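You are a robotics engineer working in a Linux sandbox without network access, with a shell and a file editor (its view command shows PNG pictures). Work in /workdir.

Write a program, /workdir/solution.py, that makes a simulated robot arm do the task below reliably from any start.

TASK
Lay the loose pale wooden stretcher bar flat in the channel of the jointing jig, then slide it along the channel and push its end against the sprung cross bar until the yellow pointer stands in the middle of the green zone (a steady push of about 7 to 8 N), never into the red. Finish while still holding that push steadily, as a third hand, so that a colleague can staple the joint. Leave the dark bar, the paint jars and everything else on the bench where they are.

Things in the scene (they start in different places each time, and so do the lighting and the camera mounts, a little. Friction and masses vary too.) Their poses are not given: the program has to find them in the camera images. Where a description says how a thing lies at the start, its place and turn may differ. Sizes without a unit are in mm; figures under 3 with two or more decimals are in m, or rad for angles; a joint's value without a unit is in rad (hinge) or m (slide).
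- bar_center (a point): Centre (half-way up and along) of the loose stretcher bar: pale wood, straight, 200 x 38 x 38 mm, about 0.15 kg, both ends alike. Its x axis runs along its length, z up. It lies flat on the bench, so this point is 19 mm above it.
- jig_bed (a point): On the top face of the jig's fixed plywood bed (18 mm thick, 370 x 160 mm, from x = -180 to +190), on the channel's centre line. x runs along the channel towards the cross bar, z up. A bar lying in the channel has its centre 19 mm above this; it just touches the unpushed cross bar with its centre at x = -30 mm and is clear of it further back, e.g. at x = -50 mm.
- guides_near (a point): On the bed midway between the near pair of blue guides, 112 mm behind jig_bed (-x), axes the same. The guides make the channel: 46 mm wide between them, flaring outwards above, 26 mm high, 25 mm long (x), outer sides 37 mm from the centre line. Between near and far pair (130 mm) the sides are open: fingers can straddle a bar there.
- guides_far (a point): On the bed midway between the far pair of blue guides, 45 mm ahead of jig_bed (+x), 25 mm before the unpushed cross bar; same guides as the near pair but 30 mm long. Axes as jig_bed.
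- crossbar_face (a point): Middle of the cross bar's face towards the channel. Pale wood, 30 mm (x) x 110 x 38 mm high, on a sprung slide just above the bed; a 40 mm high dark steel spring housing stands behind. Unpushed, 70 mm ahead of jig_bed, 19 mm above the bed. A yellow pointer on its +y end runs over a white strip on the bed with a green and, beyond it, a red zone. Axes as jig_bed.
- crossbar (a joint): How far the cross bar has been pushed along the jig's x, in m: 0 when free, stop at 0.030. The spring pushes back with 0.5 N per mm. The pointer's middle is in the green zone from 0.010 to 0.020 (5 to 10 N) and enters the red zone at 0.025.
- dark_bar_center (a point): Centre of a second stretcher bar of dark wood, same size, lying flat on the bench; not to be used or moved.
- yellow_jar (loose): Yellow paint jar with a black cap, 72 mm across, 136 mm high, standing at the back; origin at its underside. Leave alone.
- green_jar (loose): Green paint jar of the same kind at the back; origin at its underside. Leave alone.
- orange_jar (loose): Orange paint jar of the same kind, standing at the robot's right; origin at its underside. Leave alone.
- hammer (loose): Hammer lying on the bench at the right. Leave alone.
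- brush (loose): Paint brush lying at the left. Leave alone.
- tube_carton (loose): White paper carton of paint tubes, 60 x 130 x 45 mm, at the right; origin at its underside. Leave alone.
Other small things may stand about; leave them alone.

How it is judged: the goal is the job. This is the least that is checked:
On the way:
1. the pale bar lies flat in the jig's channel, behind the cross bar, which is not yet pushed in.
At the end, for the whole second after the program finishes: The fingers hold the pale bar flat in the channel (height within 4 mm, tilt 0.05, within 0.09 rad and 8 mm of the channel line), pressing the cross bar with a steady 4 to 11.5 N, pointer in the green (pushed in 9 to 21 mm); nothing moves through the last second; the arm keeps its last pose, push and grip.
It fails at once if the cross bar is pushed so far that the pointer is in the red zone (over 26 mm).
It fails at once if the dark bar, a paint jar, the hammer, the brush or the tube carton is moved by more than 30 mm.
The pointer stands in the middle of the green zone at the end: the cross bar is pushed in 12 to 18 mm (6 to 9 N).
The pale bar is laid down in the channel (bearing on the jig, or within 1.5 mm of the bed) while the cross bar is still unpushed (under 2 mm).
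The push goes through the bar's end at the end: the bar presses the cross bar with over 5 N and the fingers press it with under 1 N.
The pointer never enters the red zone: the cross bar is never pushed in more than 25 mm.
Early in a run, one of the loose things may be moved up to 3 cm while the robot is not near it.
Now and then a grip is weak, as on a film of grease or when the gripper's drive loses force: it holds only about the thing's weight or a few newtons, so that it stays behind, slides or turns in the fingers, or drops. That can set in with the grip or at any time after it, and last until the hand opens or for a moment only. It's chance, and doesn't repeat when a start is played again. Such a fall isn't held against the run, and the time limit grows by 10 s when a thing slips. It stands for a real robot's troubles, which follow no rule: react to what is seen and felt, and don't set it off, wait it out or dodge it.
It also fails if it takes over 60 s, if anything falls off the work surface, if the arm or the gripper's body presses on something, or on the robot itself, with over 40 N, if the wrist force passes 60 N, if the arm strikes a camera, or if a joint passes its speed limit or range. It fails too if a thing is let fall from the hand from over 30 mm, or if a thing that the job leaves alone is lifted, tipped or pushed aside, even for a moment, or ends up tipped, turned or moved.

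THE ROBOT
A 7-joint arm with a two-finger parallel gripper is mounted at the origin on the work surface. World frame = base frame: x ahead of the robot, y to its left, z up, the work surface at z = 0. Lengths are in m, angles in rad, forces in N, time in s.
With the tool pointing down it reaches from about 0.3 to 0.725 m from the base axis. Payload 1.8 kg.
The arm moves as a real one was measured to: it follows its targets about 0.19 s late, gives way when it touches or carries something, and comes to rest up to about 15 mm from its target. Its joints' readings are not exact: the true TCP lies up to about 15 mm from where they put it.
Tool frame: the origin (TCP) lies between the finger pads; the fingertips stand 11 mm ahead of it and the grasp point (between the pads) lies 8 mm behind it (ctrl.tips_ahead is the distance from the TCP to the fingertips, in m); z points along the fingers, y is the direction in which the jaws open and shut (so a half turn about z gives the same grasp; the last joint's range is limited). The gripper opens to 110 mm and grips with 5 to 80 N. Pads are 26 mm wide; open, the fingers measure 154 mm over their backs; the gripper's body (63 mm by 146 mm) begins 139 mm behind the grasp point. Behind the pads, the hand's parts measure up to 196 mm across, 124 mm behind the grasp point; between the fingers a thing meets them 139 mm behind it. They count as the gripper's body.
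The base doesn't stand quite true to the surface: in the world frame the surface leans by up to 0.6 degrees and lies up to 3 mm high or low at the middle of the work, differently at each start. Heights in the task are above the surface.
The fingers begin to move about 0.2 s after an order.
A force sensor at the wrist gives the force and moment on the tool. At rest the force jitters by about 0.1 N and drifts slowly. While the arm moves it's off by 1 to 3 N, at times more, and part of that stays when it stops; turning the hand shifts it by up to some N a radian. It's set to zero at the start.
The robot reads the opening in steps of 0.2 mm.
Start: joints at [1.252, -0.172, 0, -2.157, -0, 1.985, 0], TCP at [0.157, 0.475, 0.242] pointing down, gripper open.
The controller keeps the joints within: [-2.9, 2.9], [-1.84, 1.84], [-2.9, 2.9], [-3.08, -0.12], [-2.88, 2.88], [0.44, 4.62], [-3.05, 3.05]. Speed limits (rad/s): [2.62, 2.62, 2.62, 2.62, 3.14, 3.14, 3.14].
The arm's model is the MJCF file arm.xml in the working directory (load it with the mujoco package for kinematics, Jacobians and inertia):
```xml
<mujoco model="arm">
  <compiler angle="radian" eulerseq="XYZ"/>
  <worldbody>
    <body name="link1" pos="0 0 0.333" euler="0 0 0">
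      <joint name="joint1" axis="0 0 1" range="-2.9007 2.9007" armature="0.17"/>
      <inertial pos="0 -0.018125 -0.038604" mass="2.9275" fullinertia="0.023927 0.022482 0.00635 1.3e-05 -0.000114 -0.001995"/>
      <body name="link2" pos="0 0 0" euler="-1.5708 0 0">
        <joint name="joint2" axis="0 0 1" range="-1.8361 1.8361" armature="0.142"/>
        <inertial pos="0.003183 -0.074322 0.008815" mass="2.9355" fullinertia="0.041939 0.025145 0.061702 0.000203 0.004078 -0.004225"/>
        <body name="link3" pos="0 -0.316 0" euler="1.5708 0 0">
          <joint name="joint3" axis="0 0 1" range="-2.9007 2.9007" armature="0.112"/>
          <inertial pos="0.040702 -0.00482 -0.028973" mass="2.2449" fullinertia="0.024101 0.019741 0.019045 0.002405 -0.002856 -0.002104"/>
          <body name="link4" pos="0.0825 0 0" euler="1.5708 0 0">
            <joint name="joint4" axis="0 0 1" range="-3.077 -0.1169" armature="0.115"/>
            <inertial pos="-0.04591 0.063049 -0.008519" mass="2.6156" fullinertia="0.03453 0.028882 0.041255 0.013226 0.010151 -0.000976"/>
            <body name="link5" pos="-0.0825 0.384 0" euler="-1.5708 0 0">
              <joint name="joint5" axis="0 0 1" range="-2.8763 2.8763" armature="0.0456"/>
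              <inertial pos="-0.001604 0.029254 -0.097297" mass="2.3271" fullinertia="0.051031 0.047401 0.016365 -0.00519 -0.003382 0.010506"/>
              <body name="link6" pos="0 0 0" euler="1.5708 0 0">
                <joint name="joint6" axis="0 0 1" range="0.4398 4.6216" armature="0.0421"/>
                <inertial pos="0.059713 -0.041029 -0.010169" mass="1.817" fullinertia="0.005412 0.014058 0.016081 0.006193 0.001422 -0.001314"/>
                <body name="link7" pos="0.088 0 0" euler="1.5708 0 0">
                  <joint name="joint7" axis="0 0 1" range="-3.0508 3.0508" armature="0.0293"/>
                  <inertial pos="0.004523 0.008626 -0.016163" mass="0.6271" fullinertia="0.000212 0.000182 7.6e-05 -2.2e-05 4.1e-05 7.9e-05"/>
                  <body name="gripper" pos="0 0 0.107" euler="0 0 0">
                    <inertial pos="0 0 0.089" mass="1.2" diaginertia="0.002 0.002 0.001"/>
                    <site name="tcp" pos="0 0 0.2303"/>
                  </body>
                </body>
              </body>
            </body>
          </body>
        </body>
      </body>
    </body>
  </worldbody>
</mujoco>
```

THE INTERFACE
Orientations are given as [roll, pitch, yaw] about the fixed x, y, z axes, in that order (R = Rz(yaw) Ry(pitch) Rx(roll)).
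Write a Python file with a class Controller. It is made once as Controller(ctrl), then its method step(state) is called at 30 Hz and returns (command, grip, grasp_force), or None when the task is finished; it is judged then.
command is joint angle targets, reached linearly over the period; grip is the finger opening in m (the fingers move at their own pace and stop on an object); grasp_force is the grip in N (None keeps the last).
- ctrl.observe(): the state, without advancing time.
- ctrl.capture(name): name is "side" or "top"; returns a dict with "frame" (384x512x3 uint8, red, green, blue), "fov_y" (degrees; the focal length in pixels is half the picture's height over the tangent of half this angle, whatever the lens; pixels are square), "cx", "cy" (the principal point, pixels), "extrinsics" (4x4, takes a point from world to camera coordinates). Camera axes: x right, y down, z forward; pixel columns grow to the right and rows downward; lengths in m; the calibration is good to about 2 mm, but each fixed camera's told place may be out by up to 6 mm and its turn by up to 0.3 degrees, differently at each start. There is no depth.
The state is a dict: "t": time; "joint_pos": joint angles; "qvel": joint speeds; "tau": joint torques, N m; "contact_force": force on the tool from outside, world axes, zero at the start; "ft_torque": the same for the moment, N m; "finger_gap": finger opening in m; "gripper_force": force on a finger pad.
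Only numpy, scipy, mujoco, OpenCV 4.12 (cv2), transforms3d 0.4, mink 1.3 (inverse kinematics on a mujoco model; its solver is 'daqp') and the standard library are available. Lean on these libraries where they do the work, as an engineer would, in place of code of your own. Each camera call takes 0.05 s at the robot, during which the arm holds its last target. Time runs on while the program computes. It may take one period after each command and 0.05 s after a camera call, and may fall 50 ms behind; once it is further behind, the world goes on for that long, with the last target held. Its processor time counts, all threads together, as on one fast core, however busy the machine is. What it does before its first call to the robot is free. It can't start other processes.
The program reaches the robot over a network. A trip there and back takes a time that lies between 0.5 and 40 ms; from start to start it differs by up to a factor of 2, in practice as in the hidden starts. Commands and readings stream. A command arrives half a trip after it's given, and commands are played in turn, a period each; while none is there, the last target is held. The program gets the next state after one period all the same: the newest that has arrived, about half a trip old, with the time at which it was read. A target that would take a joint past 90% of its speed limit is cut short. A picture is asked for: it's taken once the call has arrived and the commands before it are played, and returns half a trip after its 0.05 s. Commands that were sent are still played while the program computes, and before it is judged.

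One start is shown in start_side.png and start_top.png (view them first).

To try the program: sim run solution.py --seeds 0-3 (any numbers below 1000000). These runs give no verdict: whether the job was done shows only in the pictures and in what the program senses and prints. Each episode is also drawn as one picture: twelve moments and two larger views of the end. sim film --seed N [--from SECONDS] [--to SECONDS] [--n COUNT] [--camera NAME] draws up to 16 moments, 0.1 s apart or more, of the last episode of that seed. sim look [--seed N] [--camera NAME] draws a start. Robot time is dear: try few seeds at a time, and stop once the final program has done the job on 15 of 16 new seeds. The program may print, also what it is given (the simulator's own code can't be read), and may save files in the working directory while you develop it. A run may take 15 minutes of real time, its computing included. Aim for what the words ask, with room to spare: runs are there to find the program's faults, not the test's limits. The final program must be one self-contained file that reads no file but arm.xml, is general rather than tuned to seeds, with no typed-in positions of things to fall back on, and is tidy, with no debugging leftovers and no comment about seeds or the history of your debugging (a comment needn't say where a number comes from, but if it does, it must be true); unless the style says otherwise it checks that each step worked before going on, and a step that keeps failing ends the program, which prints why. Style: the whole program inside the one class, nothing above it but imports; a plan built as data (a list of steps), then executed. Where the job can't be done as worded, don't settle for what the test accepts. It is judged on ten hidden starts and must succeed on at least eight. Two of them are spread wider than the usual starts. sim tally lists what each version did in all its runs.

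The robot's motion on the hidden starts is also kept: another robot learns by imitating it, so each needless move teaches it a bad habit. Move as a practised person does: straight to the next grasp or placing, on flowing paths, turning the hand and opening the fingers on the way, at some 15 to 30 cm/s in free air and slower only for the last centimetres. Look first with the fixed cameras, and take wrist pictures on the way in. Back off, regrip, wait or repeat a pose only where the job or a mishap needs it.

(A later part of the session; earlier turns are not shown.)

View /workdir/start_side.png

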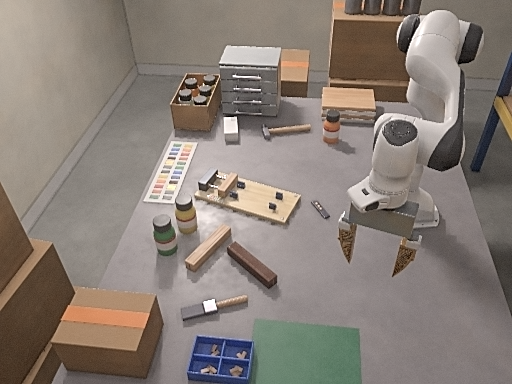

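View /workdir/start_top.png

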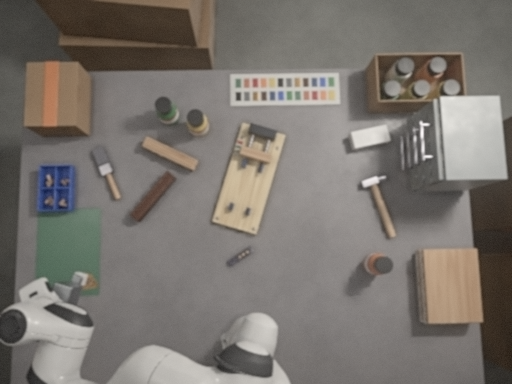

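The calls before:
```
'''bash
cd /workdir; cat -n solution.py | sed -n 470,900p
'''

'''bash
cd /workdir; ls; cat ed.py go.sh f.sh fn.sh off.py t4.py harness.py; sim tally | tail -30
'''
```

```text
   470	        tcp, axes = (shot["tcp"], shot["axes"]) if shot else (self.tcp, self.axes)
   471	        return tcp + self.bias + axes @ self.in_hand
   472	
   473	    def bar_in_jig(self, shot=None):
   474	        return (self.held_centre(shot) - self.jig[:3]) @ self.turned(self.jig[3])
   475	
   476	    def height(self):
   477	        """Of the held bar's underside above the bed."""
   478	        return self.bar_in_jig()[2] - self.HALF
   479	
   480	    # ------------------------------------------------------------------ moving
   481	
   482	    def stroke(self, target, speed, ramp=0.5):
   483	        """Adds a smooth move from the present goal to the target; overlapping strokes blend."""
   484	        change = target - self.goal
   485	        span = max(np.linalg.norm(change[:3]) / speed, abs(change[3]) / 1.3, 0.6 * ramp)
   486	        self.strokes.append((change, self.clock, span, ramp))
   487	        self.goal = np.array(target)
   488	
   489	    def path(self, time):
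   490	        def eased(t, ramp):
   491	            u = min(max(t / ramp, 0), 1)
   492	            return ramp * (u ** 3 - u ** 4 / 2) + max(t - ramp, 0)
   493	
   494	        pose = self.goal.copy()
   495	        for change, start, span, ramp in self.strokes:
   496	            pose -= change * (1 - (eased(time - start, ramp) - eased(time - start - span, ramp)) / span)
   497	        return pose
   498	
   499	    def left(self):
   500	        """Seconds until the last stroke has ended."""
   501	        return max([start + span + ramp - self.clock for _, start, span, ramp in self.strokes] + [0])
   502	
   503	    def until_left(self, seconds, going_well=lambda: True):
   504	        while self.left() > seconds and going_well():
   505	            yield
   506	
   507	    def pause(self, seconds):
   508	        for _ in range(round(seconds / self.DT)):
   509	            yield
   510	
   511	    def halt(self, only=None):
   512	        """Drops the strokes under way and stays where the arm has got to, or only so in one direction."""
   513	        self.goal, self.strokes = self.sent[0].copy(), []
   514	        gap = self.tcp - self.goal[:3]
   515	        self.goal[:3] += gap if only is None else only * (gap @ only)
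   516	        self.sent.extend([self.goal] * len(self.sent))
   517	
   518	    def brake(self):
   519	        """Lets the strokes under way run out smoothly from now."""
   520	        for k, (change, start, span, ramp) in enumerate(self.strokes):
   521	            share = np.clip((self.clock - start) / span, 1e-3, 1)
   522	            self.strokes[k] = (change * share, start, span * share, ramp)
   523	            self.goal = self.goal - change * (1 - share)
   524	
   525	    def servo(self):
   526	        """Joint targets that make the soft, damped arm follow the path and exert the load."""
   527	        before, pose, after = (self.path(self.clock + k * self.DT) for k in (-1, 0, 1))
   528	        velocity, acceleration = (np.r_[v[:3], 0, 0, v[3]] for v in
   529	                                  ((after - before) / (2 * self.DT), (after - 2 * pose + before) / self.DT ** 2))
   530	        self.correct(np.linalg.norm(velocity[:3]))
   531	        self.sent.append(pose)
   532	
   533	        turn = mink.SO3.from_matrix(self.downward(pose[3]))
   534	        self.tool_task.set_target(mink.SE3.from_rotation_and_translation(turn, pose[:3]))
   535	        for _ in range(2):
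   536	            change = mink.solve_ik(self.arm, [self.tool_task, self.elbow_task], 1.0, "daqp", damping=1e-6)
   537	            self.arm.integrate_inplace(change, 1.0)
   538	
   539	        data = self.data
   540	        data.qpos[:] = self.arm.q
   541	        mujoco.mj_forward(self.model, data)
   542	        tool, flange, inverse = np.zeros((6, 7)), np.zeros((6, 7)), np.zeros((7, 6))
   543	        mujoco.mj_jacSite(self.model, data, tool[:3], tool[3:], self.model.site("tcp").id)
   544	        mujoco.mj_jacBody(self.model, data, flange[:3], flange[3:], self.model.body("gripper").id)
   545	        inverse[self.MOVING] = np.linalg.pinv(tool[:, self.MOVING], rcond=0.01)
   546	        stiffness = np.diag(self.JOINT_K) + flange.T * self.TOOL_K @ flange
   547	        damping = np.diag(self.JOINT_D) + flange.T * self.TOOL_D @ flange
   548	        speeds, torque = inverse @ velocity, np.zeros(7)
   549	        mujoco.mj_mulM(self.model, data, torque, inverse @ acceleration)
   550	        torque += damping @ speeds + self.FRICTION * np.tanh(speeds / 0.008)
   551	        torque += self.REST_TORQUE * min(self.clock, 1) + tool[:3].T @ self.load
   552	        return self.arm.q + inverse @ self.trim + np.linalg.solve(stiffness, torque)
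   553	
   554	    def correct(self, speed):
   555	        """Integrates the tracking error; on the bed, the force from the guides and the bed instead."""
   556	        due = self.sent[0]
   557	        error = np.r_[due[:3] - self.tcp, Rotation.from_matrix(self.downward(due[3]) @ self.axes.T).as_rotvec()]
   558	        rate = 3.0 * error / (1 + (speed / 0.1) ** 2)
   559	        if self.mode == "bearing":
   560	            axes, (_, fy, fz) = self.turned(self.jig[3]), self.contact()[:3]
   561	            excess = np.array([fy - np.clip(fy, -0.7, 0.7), fz - np.clip(fz, self.BEARING_FORCE, 6)])
   562	            rate[:3] = axes @ np.r_[rate[:3] @ axes[:, 0], 0.004 * excess]
   563	        limit = np.repeat([0.025, 0.06], 3)
   564	        self.trim = np.clip(self.trim + rate * self.DT, -limit, limit)
   565	
   566	    def forward(self, joints):
   567	        self.data.qpos[:] = joints
   568	        mujoco.mj_kinematics(self.model, self.data)
   569	        site = self.data.site("tcp")
   570	        return site.xpos.copy(), site.xmat.reshape(3, 3).copy()
   571	
   572	    # ------------------------------------------------------------------ finding things
   573	
   574	    def picture(self, name):
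   575	        """A picture, with where the joint readings had the tool when it was taken."""
   576	        shot = dict(self.ctrl.capture(name))
   577	        state = self.ctrl.observe()
   578	        shot["tcp"], shot["axes"] = self.forward(state["joint_pos"] - 0.05 * state["qvel"])
   579	        shot["gap"] = state["finger_gap"]
   580	        return shot
   581	
   582	    @staticmethod
   583	    def balanced(shot):
   584	        """The picture in units of the bench's grey."""
   585	        frame = shot["frame"].astype(np.float32)
   586	        return frame / np.median(frame[100:300:3, 120:380:3].reshape(-1, 3), axis=0)
   587	
   588	    def wood_maps(self, shot):
   589	        """How much each pixel looks like pale wood, and like dark wood."""
   590	        frame = self.balanced(shot)
   591	        light = frame.mean(axis=2) + 1e-3
   592	        warm = np.clip((frame[..., 0] - frame[..., 2]) / light / 0.25, 0, 1)
   593	        pale = warm * np.clip((light - 0.7) / 0.2, 0, 1)
   594	        return pale, warm - pale
   595	
   596	    def bench_grid(self, z, pitch=0.005):
   597	        ticks = np.arange(-0.65, 0.65, pitch)
   598	        x, y = np.meshgrid(ticks + 0.45, ticks)
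   599	        return np.stack([x, y, np.full_like(x, z)], axis=-1)
   600	
   601	    def sample(self, shot, image, points):
   602	        return cv2.remap(image, self.project(shot, points).astype(np.float32), None, cv2.INTER_LINEAR)
   603	
   604	    def blank(self, shot, likeness, parts):
   605	        """Wipes a known thing from a likeness map."""
   606	        cv2.fillConvexPoly(likeness, cv2.convexHull(np.int32(self.project(shot, np.vstack(parts)).round())), 0)
   607	
   608	    def scan(self, shot, likeness, z, size, margin, around=None):
   609	        """Places within reach where a rectangle of this size stands out, best first: (score, pose)."""
   610	        pitch = 0.005
   611	        grid = self.bench_grid(z, pitch)
   612	        plan = self.sample(shot, likeness, grid)
   613	        radius = np.linalg.norm(grid[..., :2], axis=-1)
   614	        reach = ((radius > 0.25) & (radius < 0.78) & (grid[..., 0] > 0.15)).astype(np.uint8)
   615	        if around is not None:
   616	            reach &= np.linalg.norm(grid[..., :2] - around[:2], axis=-1) < 0.25
   617	        inner = tuple(int(s / pitch) | 1 for s in size)
   618	        outer = tuple(n + 2 * round(margin / pitch) for n in inner)
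   619	        found = []
   620	        for yaw in np.arange(-np.pi / 2, np.pi / 2, 0.08):
   621	            turn = cv2.getRotationMatrix2D((len(plan) / 2, len(plan) / 2), np.degrees(yaw), 1)
   622	            view = cv2.warpAffine(plan, turn, plan.shape)
   623	            inside, total = (cv2.boxFilter(view, -1, k, normalize=False) for k in (inner, outer))
   624	            contrast = inside / np.prod(inner) - (total - inside) / (np.prod(outer) - np.prod(inner))
   625	            _, score, _, at = cv2.minMaxLoc(contrast, cv2.warpAffine(reach, turn, plan.shape))
   626	            xy = grid[0, 0, :2] + pitch * cv2.invertAffineTransform(turn) @ [*at, 1]
   627	            found.append((score, np.r_[xy, z, yaw]))
   628	        distinct = []
   629	        for score, pose in sorted(found, key=lambda f: -f[0]):
   630	            if all(np.linalg.norm(pose[:2] - other[:2]) > 0.08 for _, other in distinct):
   631	                distinct.append((score, pose))
   632	        return distinct
   633	
   634	    def find_bar(self, top, side, likeness):
   635	        """The thing of this colour that has a bar's size in both pictures: (pose or None, shift between)."""
   636	        fits = []
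   637	        for contrast, spot in self.scan(top, likeness, 0.025, (0.2, 0.045), 0.02)[:2]:
   638	            spot[2] = self.HALF
   639	            score, pose, shift = self.fit_both(top, side, [self.box(self.BAR)], spot)
   640	            fits.append((score + contrast, pose, shift))
   641	        score, pose, shift = max(fits, key=lambda fit: fit[0])
   642	        return (pose if score > 0.9 else None), shift
   643	
   644	    def find_brush(self, top, side, likeness):
   645	        """The pose of the brush, found by its handle, if that lies near the bar; else None."""
   646	        self.blank(top, likeness, self.placed([self.box(self.BAR) * [1.05, 1.25, 1]], self.bar))
   647	        spots = self.scan(top, likeness, 0.012, (0.095, 0.02), 0.015, around=self.bar)
   648	        parts, fits = [self.box(part) for part in self.BRUSH], []
   649	        for (contrast, spot), turn in product(spots[:2], (0, np.pi)):
   650	            if contrast > 0.25:
   651	                rough, _ = self.fit_flat(top, parts, spot * [1, 1, 0, 1] + [0, 0, 0, turn], 0.012, 0.25)
   652	                fits.append(self.fit_flat(side, parts, rough, 0.008, 0.04, self.placed([self.box(self.BAR)], self.bar)))
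   653	        return max(fits, key=lambda fit: fit[1], default=(None, 0))[0]
   654	
   655	    def find_jars(self, top, side):
   656	        """Points of the jars at the back: where both cameras see green or yellow at their shoulders' height."""
   657	        grid = self.bench_grid(0.085)
   658	        paint = ~self.over_bed(grid, 0.01)
   659	        for shot in (top, side):
   660	            red, green, blue = cv2.split(self.sample(shot, self.balanced(shot), grid))
   661	            seen = np.uint8((green - blue > 0.07) & (red - green < 0.7 * (green - blue)))
   662	            wide = cv2.dilate(cv2.erode(seen, np.ones((17, 17))), np.ones((51, 51)))  # a mat, not a jar
   663	            paint &= (seen > 0) & (wide == 0)
   664	        return grid[cv2.morphologyEx(np.uint8(paint), cv2.MORPH_OPEN, np.ones((2, 2))) > 0, :2]
   665	
   666	    def find_fallen_bar(self, top, side, likeness):
   667	        """The pose of the pale bar after a mishap, when it may lie on the jig or lean on something."""
   668	        shape, axes = [self.box(self.BAR)], self.turned(self.jig[3])
   669	        spots = []
   670	        for yaw in np.arange(0, np.pi, 0.08):
   671	            pose = np.r_[self.jig[:2], self.BED_TOP + self.HALF, self.jig[3] + yaw]
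   672	            points, normals = self.outline(top, self.placed(shape, pose))
   673	            shift, score = self.search(top, points, normals, axes.T[:2], (0.22, 0.14), [0.005] * 2, self.first["top"])
   674	            spots.append((score, pose + np.r_[axes[:, :2] @ shift, 0]))
   675	        spots = [pose for _, pose in sorted(spots, key=lambda spot: -spot[0])[:2]]
   676	        spots += [pose for contrast, pose in self.scan(top, likeness, 0.025, (0.2, 0.045), 0.02)[:2] if contrast > 0.4]
   677	
   678	        fits = []
   679	        for spot in spots:
   680	            spot, top_score = self.fit_flat(top, shape, spot, 0.012, 0.08, background=self.first["top"])
   681	            ray = spot[:3] - self.eye(top)
   682	            floor = self.HALF + self.BED_TOP * self.over_bed(spot[:3])
   683	            for lift, lean in [(0, 0), *product((0.01, 0.02, 0.03), (-0.8, -0.4, 0, 0.4, 0.8))]:
   684	                guess = spot + np.r_[ray * (floor + lift - spot[2]) / ray[2], 0]
   685	                guess[:3] += self.camera_offset(guess[:3]) - self.offsets[0][1]
   686	                leaning = [shape[0] @ Rotation.from_euler("y", lean * lift / 0.08).as_matrix()]
   687	                pose, score = self.fit_flat(side, leaning, guess, 0.008, 0.04, background=self.first["side"])
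   688	                doubt = 0.03 * (lift > 0) + 0.04 * (np.linalg.norm((pose - guess)[:2]) / 0.008) ** 2
   689	                fits.append((top_score + score - doubt, pose))
   690	        score, pose = max(fits, key=lambda fit: fit[0])
   691	        return pose if score > 0.35 else None
   692	
   693	    def find_bar_in_channel(self, side):
   694	        """The pose of the bar that lies between the open fingers, or None."""
   695	        axes = self.turned(self.jig[3])
   696	        pose = self.jig + np.r_[axes @ [self.LAY_X, 0, self.HALF], 0]
   697	        hiding = self.hand_parts(side) + self.placed(self.jig_parts()[3:], self.jig)
   698	        points, normals = self.outline(side, self.placed([self.box(self.BAR)], pose), hiding)
   699	        shift, score = self.search(side, points, normals, axes.T[:2], (0.022, 0.004), [0.002] * 2, self.first["side"])
   700	        return pose + np.r_[axes[:, 0] * shift[0], 0] if score > 0.17 else None
   701	
   702	    def camera_offset(self, place):
   703	        """How far the side camera puts things near this place from where the top camera puts them."""
   704	        places, shifts = zip(*self.offsets)
   705	        return np.average(shifts, axis=0, weights=1 / (np.sum((places - place)[:, :2] ** 2, axis=1) + 1e-4))
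   706	
   707	    def find_hand(self, side):
   708	        """Sets the bias from where the hand is seen. Along the line of sight the top camera's frame counts."""
   709	        prior = self.camera_offset(side["tcp"])
   710	        parts = [part - self.bias + prior for part in self.hand_parts(side)]
   711	        points, normals = self.outline(side, parts[:-1], parts[-1:])
   712	        ray = side["tcp"] - self.eye(side)
   713	        across = np.cross(ray, [0, 0, 1])
   714	        moves = [v / np.linalg.norm(v) for v in (across, np.cross(across, ray))]
   715	        shift, score = self.search(side, points, normals, moves, [0.03] * 2, [0.003] * 2, self.first["side"])
   716	        if score > 0.24:
   717	            self.bias, self.yaw_bias = prior + shift @ moves, 0.0
   718	        return score > 0.24
   719	
   720	    def find_held_bar(self, side):
   721	        """Corrects the bias and the turn from where the held bar is seen; False if it has shifted."""
   722	        gripped = self.bias
   723	        self.find_hand(side)
   724	        centre = self.held_centre(side)
   725	        points, normals = self.outline(side, [self.box(self.BAR) @ side["axes"].T + centre], self.hand_parts(side))
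   726	        towards = (self.eye(side) - centre) * [1, 1, 0]
   727	        towards /= np.linalg.norm(towards)
   728	        moves = [np.cross(towards, [0, 0, 1]), towards, np.cross([0, 0, 1], points - centre)]
   729	        shift, score = self.search(side, points, normals, moves, [0.018, 0.027, 0.14], [0.003, 0.003, 0.02],
   730	                                   self.first["side"])
   731	        sits_right = score > 0.27 and -0.014 < shift[1] < 0.021 and abs(shift[2]) < 0.11
   732	        if sits_right:
   733	            self.bias = self.bias + shift[:2] @ moves[:2]
   734	            self.yaw_bias = 0.6 * np.clip(shift[2], -0.03, 0.02)  # more than that is a tilt, which looks the same
   735	        # One view cannot tell height from distance; the height is known best from the grasp.
   736	        ray = self.eye(side) - centre
   737	        self.bias = self.bias + ray * (gripped[2] - self.bias[2]) / ray[2]
   738	        self.bias += self.SIGHT_ERROR[0] * towards + [0, 0, self.SIGHT_ERROR[1]]
   739	        self.tare = self.wrench()
   740	        return sits_right
   741	
   742	    def crossbar_travel(self, side):
   743	        """How far the cross bar has moved since the first picture; by force if it cannot be seen."""
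   744	        parts = self.placed(self.jig_parts(), self.jig)
   745	        along = self.turned(self.jig[3])[:, 0]
   746	        felt = np.clip(-self.contact()[0] / self.SPRING, 0, 0.025)
   747	        bar = self.box(self.BAR) + [self.TOUCH_X + felt, 0, self.HALF]
   748	        hiding = parts[2:] + self.placed([bar], self.jig)
   749	        places = []
   750	        for shot, guess, span in ((self.first["side"], 0, 0.004), (side, felt, 0.011)):
   751	            points, normals = self.outline(shot, [parts[1] + guess * along], hiding)
   752	            shift, score = self.search(shot, points, normals, [along], [span], [0.001])
   753	            places.append(guess + shift[0])
   754	        return places[1] - places[0] if score > 0.15 else felt
   755	
   756	    # ------------------------------------------------------------------ fitting outlines to pictures
   757	
   758	    def fit_both(self, top, side, parts, pose):
   759	        """Fits a flat-lying thing in the top picture, then in the side one: (score, pose, shift between)."""
   760	        rough, top_score = self.fit_flat(top, parts, pose, 0.02, 0.08)
   761	        pose, side_score = self.fit_flat(side, parts, rough, 0.032, 0.04)
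   762	        return (top_score + side_score) / 2, pose, (pose - rough)[:3]
   763	
   764	    def fit_flat(self, shot, parts, pose, span, turn, hiding=(), background=None):
   765	        """Slides and turns a thing on the bench until its edges match the picture's."""
   766	        for pitch in ((0.004, 0.004, 0.04), (0.002, 0.002, 0.015)):
   767	            points, normals = self.outline(shot, self.placed(parts, pose), hiding)
   768	            moves = [np.array([1, 0, 0]), np.array([0, 1, 0]), np.cross([0, 0, 1], points - pose[:3])]
   769	            shift, score = self.search(shot, points, normals, moves, (span, span, turn), pitch, background)
   770	            pose = pose + [shift[0], shift[1], 0, shift[2]]
   771	            span, turn = 0.004, 0.03
   772	        return pose, score
   773	
   774	    def search(self, shot, points, normals, moves, spans, pitches, background=None):
   775	        """The amounts of the moves that lay the outline best on the picture's edges, and how well (0 to 1).
   776	
   777	        With a background, only edges count that were not already in that picture.
   778	        """
   779	        if len(points) < 10:
   780	            return np.zeros(len(moves)), 0.0
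   781	        pixels = self.project(shot, points)
   782	        slopes = np.stack([(self.project(shot, points + 1e-3 * move) - pixels) / 1e-3 for move in moves])
   783	        margin = 4 + np.tensordot(spans, np.abs(slopes).max(axis=1), 1)
   784	        low = np.clip(pixels.min(axis=0) - margin, 0, np.array(shot["frame"].shape[1::-1]) - 8).astype(int)
   785	        high = np.maximum(pixels.max(axis=0) + margin, low + 8).astype(int)
   786	        window = np.s_[low[1]:high[1], low[0]:high[0]]
   787	        patch = shot["frame"][window].astype(np.float32)
   788	        fields = [self.edge_field(patch)]
   789	        if background is not None:
   790	            fields.append(self.edge_field(patch - background["frame"][window]))
   791	        origin = ((pixels - low + 0.5) * self.ZOOM - 0.5).astype(np.float32)
   792	        slopes = (slopes * self.ZOOM).astype(np.float32)
   793	        cos2, sin2 = np.float32([normals[:, 0] ** 2 - normals[:, 1] ** 2, 2 * normals[:, 0] * normals[:, 1]])
   794	
   795	        best, pitches = np.zeros(len(moves)), np.array(pitches, float)
   796	        counts = np.round(np.array(spans) / pitches)
   797	        for every in (2 if np.prod(2 * counts + 1) > 1000 else 1, 1, 1):
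   798	            ticks = [np.arange(-n, n + 1) * pitch for n, pitch in zip(counts, pitches)]
   799	            trials = best + np.stack(np.meshgrid(*ticks), axis=-1).reshape(-1, len(moves))
   800	            where = origin[::every] + np.tensordot(trials.astype(np.float32), slopes[:, ::every], 1)
   801	            seen = [cv2.remap(field, where, None, cv2.INTER_LINEAR) for field in fields]
   802	            energy = np.min([s[..., 0] * cos2[::every] + s[..., 1] * sin2[::every] for s in seen], axis=0)
   803	            edge = np.sqrt(np.maximum(energy, 0))
   804	            scores = (edge / (edge + 15)).mean(axis=1)
   805	            best, pitches, counts = trials[scores.argmax()], pitches / 2.5, [2] * len(moves)
   806	        return best, float(scores.max())
   807	
   808	    def edge_field(self, patch):
   809	        """The enlarged patch's edges in brightness and colour, as vectors of twice their angle."""
   810	        big = cv2.resize(cv2.transform(patch, self.COLOUR_MIX), None, fx=self.ZOOM, fy=self.ZOOM,
   811	                         interpolation=cv2.INTER_CUBIC)
   812	        big = cv2.GaussianBlur(big, (0, 0), 1.5)
   813	        gx, gy = (cv2.Sobel(big, cv2.CV_32F, *order, scale=self.ZOOM / 8) for order in ((1, 0), (0, 1)))
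   814	        total = np.ones((1, 3), np.float32)
   815	        return cv2.merge([cv2.transform(gx * gx - gy * gy, total), cv2.transform(2 * gx * gy, total)])
   816	
   817	    def outline(self, shot, parts, hiding=()):
   818	        """Points on the visible edges of six-sided parts, and the edges' normals in the picture."""
   819	        eye = self.eye(shot)
   820	        solids = [self.face_planes(part) for part in [*parts, *hiding]]
   821	        points, normals = [], []
   822	        for part, (outward, distance) in zip(parts, solids):
   823	            pixels = self.project(shot, part)
   824	            facing = self.FACES[outward @ eye > distance]
   825	            for a, b in sorted({tuple(sorted((face[k - 1], face[k]))) for face in facing for k in range(4)}):
   826	                dx, dy = pixels[b] - pixels[a]
   827	                count = int(np.hypot(dx, dy) / 1.5)
   828	                if count > 1:
   829	                    points.append(part[a] + np.outer((np.arange(count) + 0.5) / count, part[b] - part[a]))
   830	                    normals.append(np.tile([-dy, dx] / np.hypot(dx, dy), (count, 1)))
   831	        points, normals = np.vstack(points), np.vstack(normals)
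   832	        visible = np.ones(len(points), bool)
   833	        for outward, distance in solids:
   834	            heading = (eye - points) @ outward.T + 1e-12
   835	            crossing = (distance - 0.0005 - points @ outward.T) / heading
   836	            visible &= np.where(heading < 0, crossing, 0).max(axis=1) >= np.where(heading > 0, crossing, 1).min(axis=1)
   837	        return points[visible], normals[visible]
   838	
   839	    # ------------------------------------------------------------------ geometry
   840	
   841	    def jig_parts(self):
   842	        return [self.box(part) for part in (self.BED, self.CROSSBAR, self.HOUSING, *self.GUIDES)]
   843	
   844	    def hand_parts(self, shot):
   845	        """The hand as it stood in a picture: body, fingers, their roots and mounts, and last the wrist."""
   846	        parts, half = [self.box(self.HAND_BODY)], shot["gap"] / 2
   847	        sections = ((0.013, 0.043, -0.107), (0.012, 0.006, self.ctrl.tips_ahead))
   848	        for sign in (-1, 1):
   849	            finger = np.array([[x * width, half + y * thickness, z]
   850	                               for x in (-1, 1) for y in (0, 1) for width, thickness, z in sections])
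   851	            root = self.box(((-0.013, 0.013), (half, half + 0.012), (-0.145, -0.107)))
   852	            mount = self.box(((-0.015, 0.015), (half + 0.012, half + 0.042), (-0.131, -0.107)))
   853	            parts += [part * [1, sign, 1] for part in (finger, root, mount)]
   854	        return [part @ shot["axes"].T + shot["tcp"] + self.bias for part in parts + [self.box(self.WRIST)]]
   855	
   856	    def face_planes(self, part):
   857	        faces = part[self.FACES]
   858	        outward = np.cross(faces[:, 2] - faces[:, 0], faces[:, 3] - faces[:, 1])
   859	        middles = faces.mean(axis=1)
   860	        outward *= (np.sign(np.sum((middles - part.mean(axis=0)) * outward, axis=1))
   861	                    / np.linalg.norm(outward, axis=1))[:, None]
   862	        return outward, np.sum(outward * middles, axis=1)
   863	
   864	    def placed(self, parts, pose):
   865	        return [part @ self.turned(pose[3]).T + pose[:3] for part in parts]
   866	
   867	    def downward(self, yaw):
   868	        return self.turned(yaw) * [1, -1, -1]
   869	
   870	    @staticmethod
   871	    def box(ranges):
   872	        return np.array(list(product(*ranges)), float)
   873	
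   874	    @staticmethod
   875	    def turned(yaw):
   876	        return Rotation.from_euler("z", yaw).as_matrix()
   877	
   878	    @staticmethod
   879	    def yaw_of(axes):
   880	        return np.arctan2(axes[1, 0], axes[0, 0])
   881	
   882	    @staticmethod
   883	    def nearest_half_turn(yaw, near):
   884	        return yaw + np.pi * np.round((near - yaw) / np.pi)
   885	
   886	    @staticmethod
   887	    def eye(shot):
   888	        return np.linalg.inv(shot["extrinsics"])[:3, 3]
   889	
   890	    @staticmethod
   891	    def shifted(shot, shift):
   892	        """The picture, with its camera moved by shift."""
   893	        extrinsics = shot["extrinsics"].copy()
   894	        extrinsics[:3, 3] -= extrinsics[:3, :3] @ shift
   895	        return dict(shot, extrinsics=extrinsics)
   896	
   897	    @staticmethod
   898	    def project(shot, points):
   899	        local = points @ shot["extrinsics"][:3, :3].T + shot["extrinsics"][:3, 3]
   900	        focal = shot["frame"].shape[0] / 2 / np.tan(np.radians(shot["fov_y"]) / 2)
```

```text
arm.xml
data
dev.py
ed.py
explore.py
f.sh
flat.py
fn.sh
go.sh
grab.py
harness.py
ident.py
ident2.py
inj.py
last.txt
map.txt
off.py
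p0.py
p1.py
pics
probe.py
pv.py
show.py
solution.py
start_side.png
start_top.png
t1.py
t10.py
t2.py
t3.py
t4.py
t5.py
t6.py
t7.py
t8.py
t9.py
util.py
vis.py
zoom.py
s=open('solution.py').read()
def cut(a,b,new):
    global s
    i=s.index(a);j=s.index(b,i);s=s[:i]+new+s[j:]
def rep(a,b):
    global s
    assert s.count(a)==1,(a,s.count(a));s=s.replace(a,b)
def save(): open('solution.py','w').write(s)
cat solution.py harness.py $2 > dev.py; sim run dev.py --seeds $1 | tee last.txt
python - <<'P'
import re,os
for blk in re.split(r'(?m)^(?=seed \d+: )',open('last.txt').read()):
    a=re.match(r'seed (\d+)',blk);b=re.search(r'TAG (\d+)',blk)
    if a and b: os.rename(f'data/r{b[1]}.pkl',f'data/run{a[1]}.pkl')
P
bash go.sh $1 $2| grep -E "^seed.*(ran|stop|fail)|fit carry|sidestep|lay|travel|Step|CRASH|Giv|Error|fallen|fell|shift|touch"
inj () 
{ 
    ( echo "MODE='$1';Y=$2";
    cat inj.py ) > p1.py;
    bash go.sh $3 p1.py | grep -vE "TAG|peaks|drawn|printed"
}
from util import *
import solution,time
np.set_printoptions(precision=3,suppress=True,linewidth=200)
class Fake:
    tips_ahead=.011
    def __init__(s,d): s.d=d
    def observe(s): return s.d['state']
    def capture(s,n): return s.d[n][0]
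if __name__=='__main__':
  for i in range(12):
    c=solution.Controller(Fake(load(i)));t=time.time();r=list(c.survey());t=time.time()-t;g=c.choose_grasp();c.goal=g
    print(i,'%.2f'%t,c.jig,c.bar,c.dark,'%.3f'%c.opening,c.carry_height(),c.jars.round(2).tolist())
from off import *
import glob
ims=[]
S=[load(i) for i in range(12)]+[(lambda P:dict(state=P[0]['st'],top=[P[0]],side=[P[1]]))(pickle.load(open(f'data/run{i}.pkl','rb'))['pics']) for i in (12,13,15,16)]
for d in S:
    c=solution.Controller(Fake(d));t=time.time();list(c.survey());t=time.time()-t;sh=c.first['side'];im=cv2.resize(sh['frame'],None,fx=2,fy=2);t1=time.time();c.goal=c.choose_grasp();t1=time.time()-t1;print('%.2f %.3f'%(t,t1),c.carry_height(),round(c.opening,3),(c.goal-c.bar)[:3])
    for b,p in c.others:
      for u,v in ((c.project(sh,c.outline(sh,c.placed([c.box(x) for x in b],p))[0])+.5)*2).astype(int): cv2.circle(im,(int(u),int(v)),0,(0,255,0))
    ims.append(im[400:700,260:660])
cv2.imwrite('pics/a.png',np.vstack([np.hstack(ims[i:i+4]) for i in(0,4,8,12)])[:,:,::-1])

import pickle, time
Base=Controller
class Controller(Base):
    def __init__(s,ctrl):
        s.log=[];s.pics=[];s.phase='';np.set_printoptions(precision=1,suppress=True,linewidth=200)
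        Base.__init__(s,ctrl)
        def wrap(n,f):
            def g(**k):
                s.phase=n; r=yield from f(**k)
                print('%.2f'%s.state['t'],n,r or '', 'bias',s.bias*1e3,'inhand',s.in_hand*1e3,'open %.0f'%(s.opening*1e3), *(('bar',s.bar_in_jig()*1e3,'F',s.contact()[:3]) if n in('carry','lay','push','hold') else ()))
                return r
            return g
        for n in set(sum(s.REMEDIES.values(),[])): setattr(s,n,wrap(n,getattr(s,n)))
    def picture(s,n):
        r=Base.picture(s,n);s.pics.append(dict(r,name=n,phase=s.phase,st=s.ctrl.observe(),bias=s.bias.copy(),in_hand=s.in_hand.copy(),bar=s.bar,i=len(s.log)));return r
    def search(s,shot,*a,**k):
        r=Base.search(s,shot,*a,**k)
        if s.phase not in('survey','hold') and a[3][0]>.005: print('   fit',s.phase,r[0]*1e3,'%.2f'%r[1])
        return r
    def crossbar_travel(s,side):
        r=Base.crossbar_travel(s,side);print('   %.2f travel'%s.state['t'],r if r is None else round(r*1e3,1),'x',s.bar_in_jig()*1e3,'F',s.contact()[:3]);return r
    def sidestep(s):
        r=Base.sidestep(s);print('   sidestep',s.bar_in_jig()*1e3,s.contact()*[1,1,1,100,100,100],r*1e3);return r
    def find_fallen_bar(s,*a):
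        r=Base.find_fallen_bar(s,*a);print('   fallen',None if r is None else (np.r_[(r-s.jig)[:3]@s.turned(s.jig[3]),(r-s.jig)[3]]*1e3));return r
    def step(s,st):
        try: r=Base.step(s,st)
        except Exception:
            import traceback;print('CRASH',traceback.format_exc());r=None
        s.log.append(dict(st,q=s.command.copy(),p=s.sent[-1].copy(),due=s.sent[0].copy(),trim=s.trim.copy(),phase=s.phase,mode=s.mode,tare=s.tare[:3].copy(),bj=s.bar_in_jig() if s.jig is not None else np.zeros(3),load=s.load.copy(),opening=s.opening))
        if r is None:
            s.phase='end';s.picture('side')
            tag='%d'%(time.time()*100%1e7);pickle.dump(dict(log=s.log,pics=s.pics,jig=s.jig,jars=s.jars,others=s.others,top_shift=s.offsets[0][1],offsets=s.offsets),open('data/r%s.pkl'%tag,'wb'));print('TAG',tag)
        return r
versions 1-8: 30 runs
version 9, dev.py: 1 runs, on seeds 7; peak wrist force 3 N, highest fall 33 mm, largest shift of a thing to be left alone 0 mm
version 10, dev.py: 1 runs, on seeds 8; peak wrist force 4 N, highest fall 37 mm, largest shift of a thing to be left alone 0 mm
version 11, dev.py: 1 runs, on seeds 9; peak wrist force 8 N, highest fall 0 mm, largest shift of a thing to be left alone 0 mm
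version 12, dev.py: 1 runs, on seeds 9; peak wrist force 8 N, highest fall 0 mm, largest shift of a thing to be left alone 0 mm
version 13, dev.py: 1 runs, on seeds 7; peak wrist force 8 N, highest fall 27 mm, largest shift of a thing to be left alone 0 mm
version 14, dev.py: 1 runs, on seeds 9; peak wrist force 14 N, highest fall 0 mm, largest shift of a thing to be left alone 0 mm
version 15, dev.py: 1 runs, on seeds 6; peak wrist force 18 N, highest fall 72 mm, largest shift of a thing to be left alone 0 mm
version 16, dev.py: 1 runs, on seeds 10; peak wrist force 10 N, highest fall 0 mm, largest shift of a thing to be left alone 0 mm
version 17, dev.py: 1 runs, on seeds 10; peak wrist force 8 N, highest fall 0 mm, largest shift of a thing to be left alone 0 mm
version 18, dev.py: 6 runs, on seeds 11-16; peak wrist force 9 N, highest fall 0 mm, largest shift of a thing to be left alone 1 mm
version 19, dev.py: 3 runs, on seeds 4,11,14; peak wrist force 10 N, highest fall 0 mm, largest shift of a thing to be left alone 0 mm
version 20, grab.py: 24 runs, on seeds 100-123; peak wrist force 0 N, highest fall 0 mm, largest shift of a thing to be left alone 0 mm
The program as it stands hasn't run.
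```

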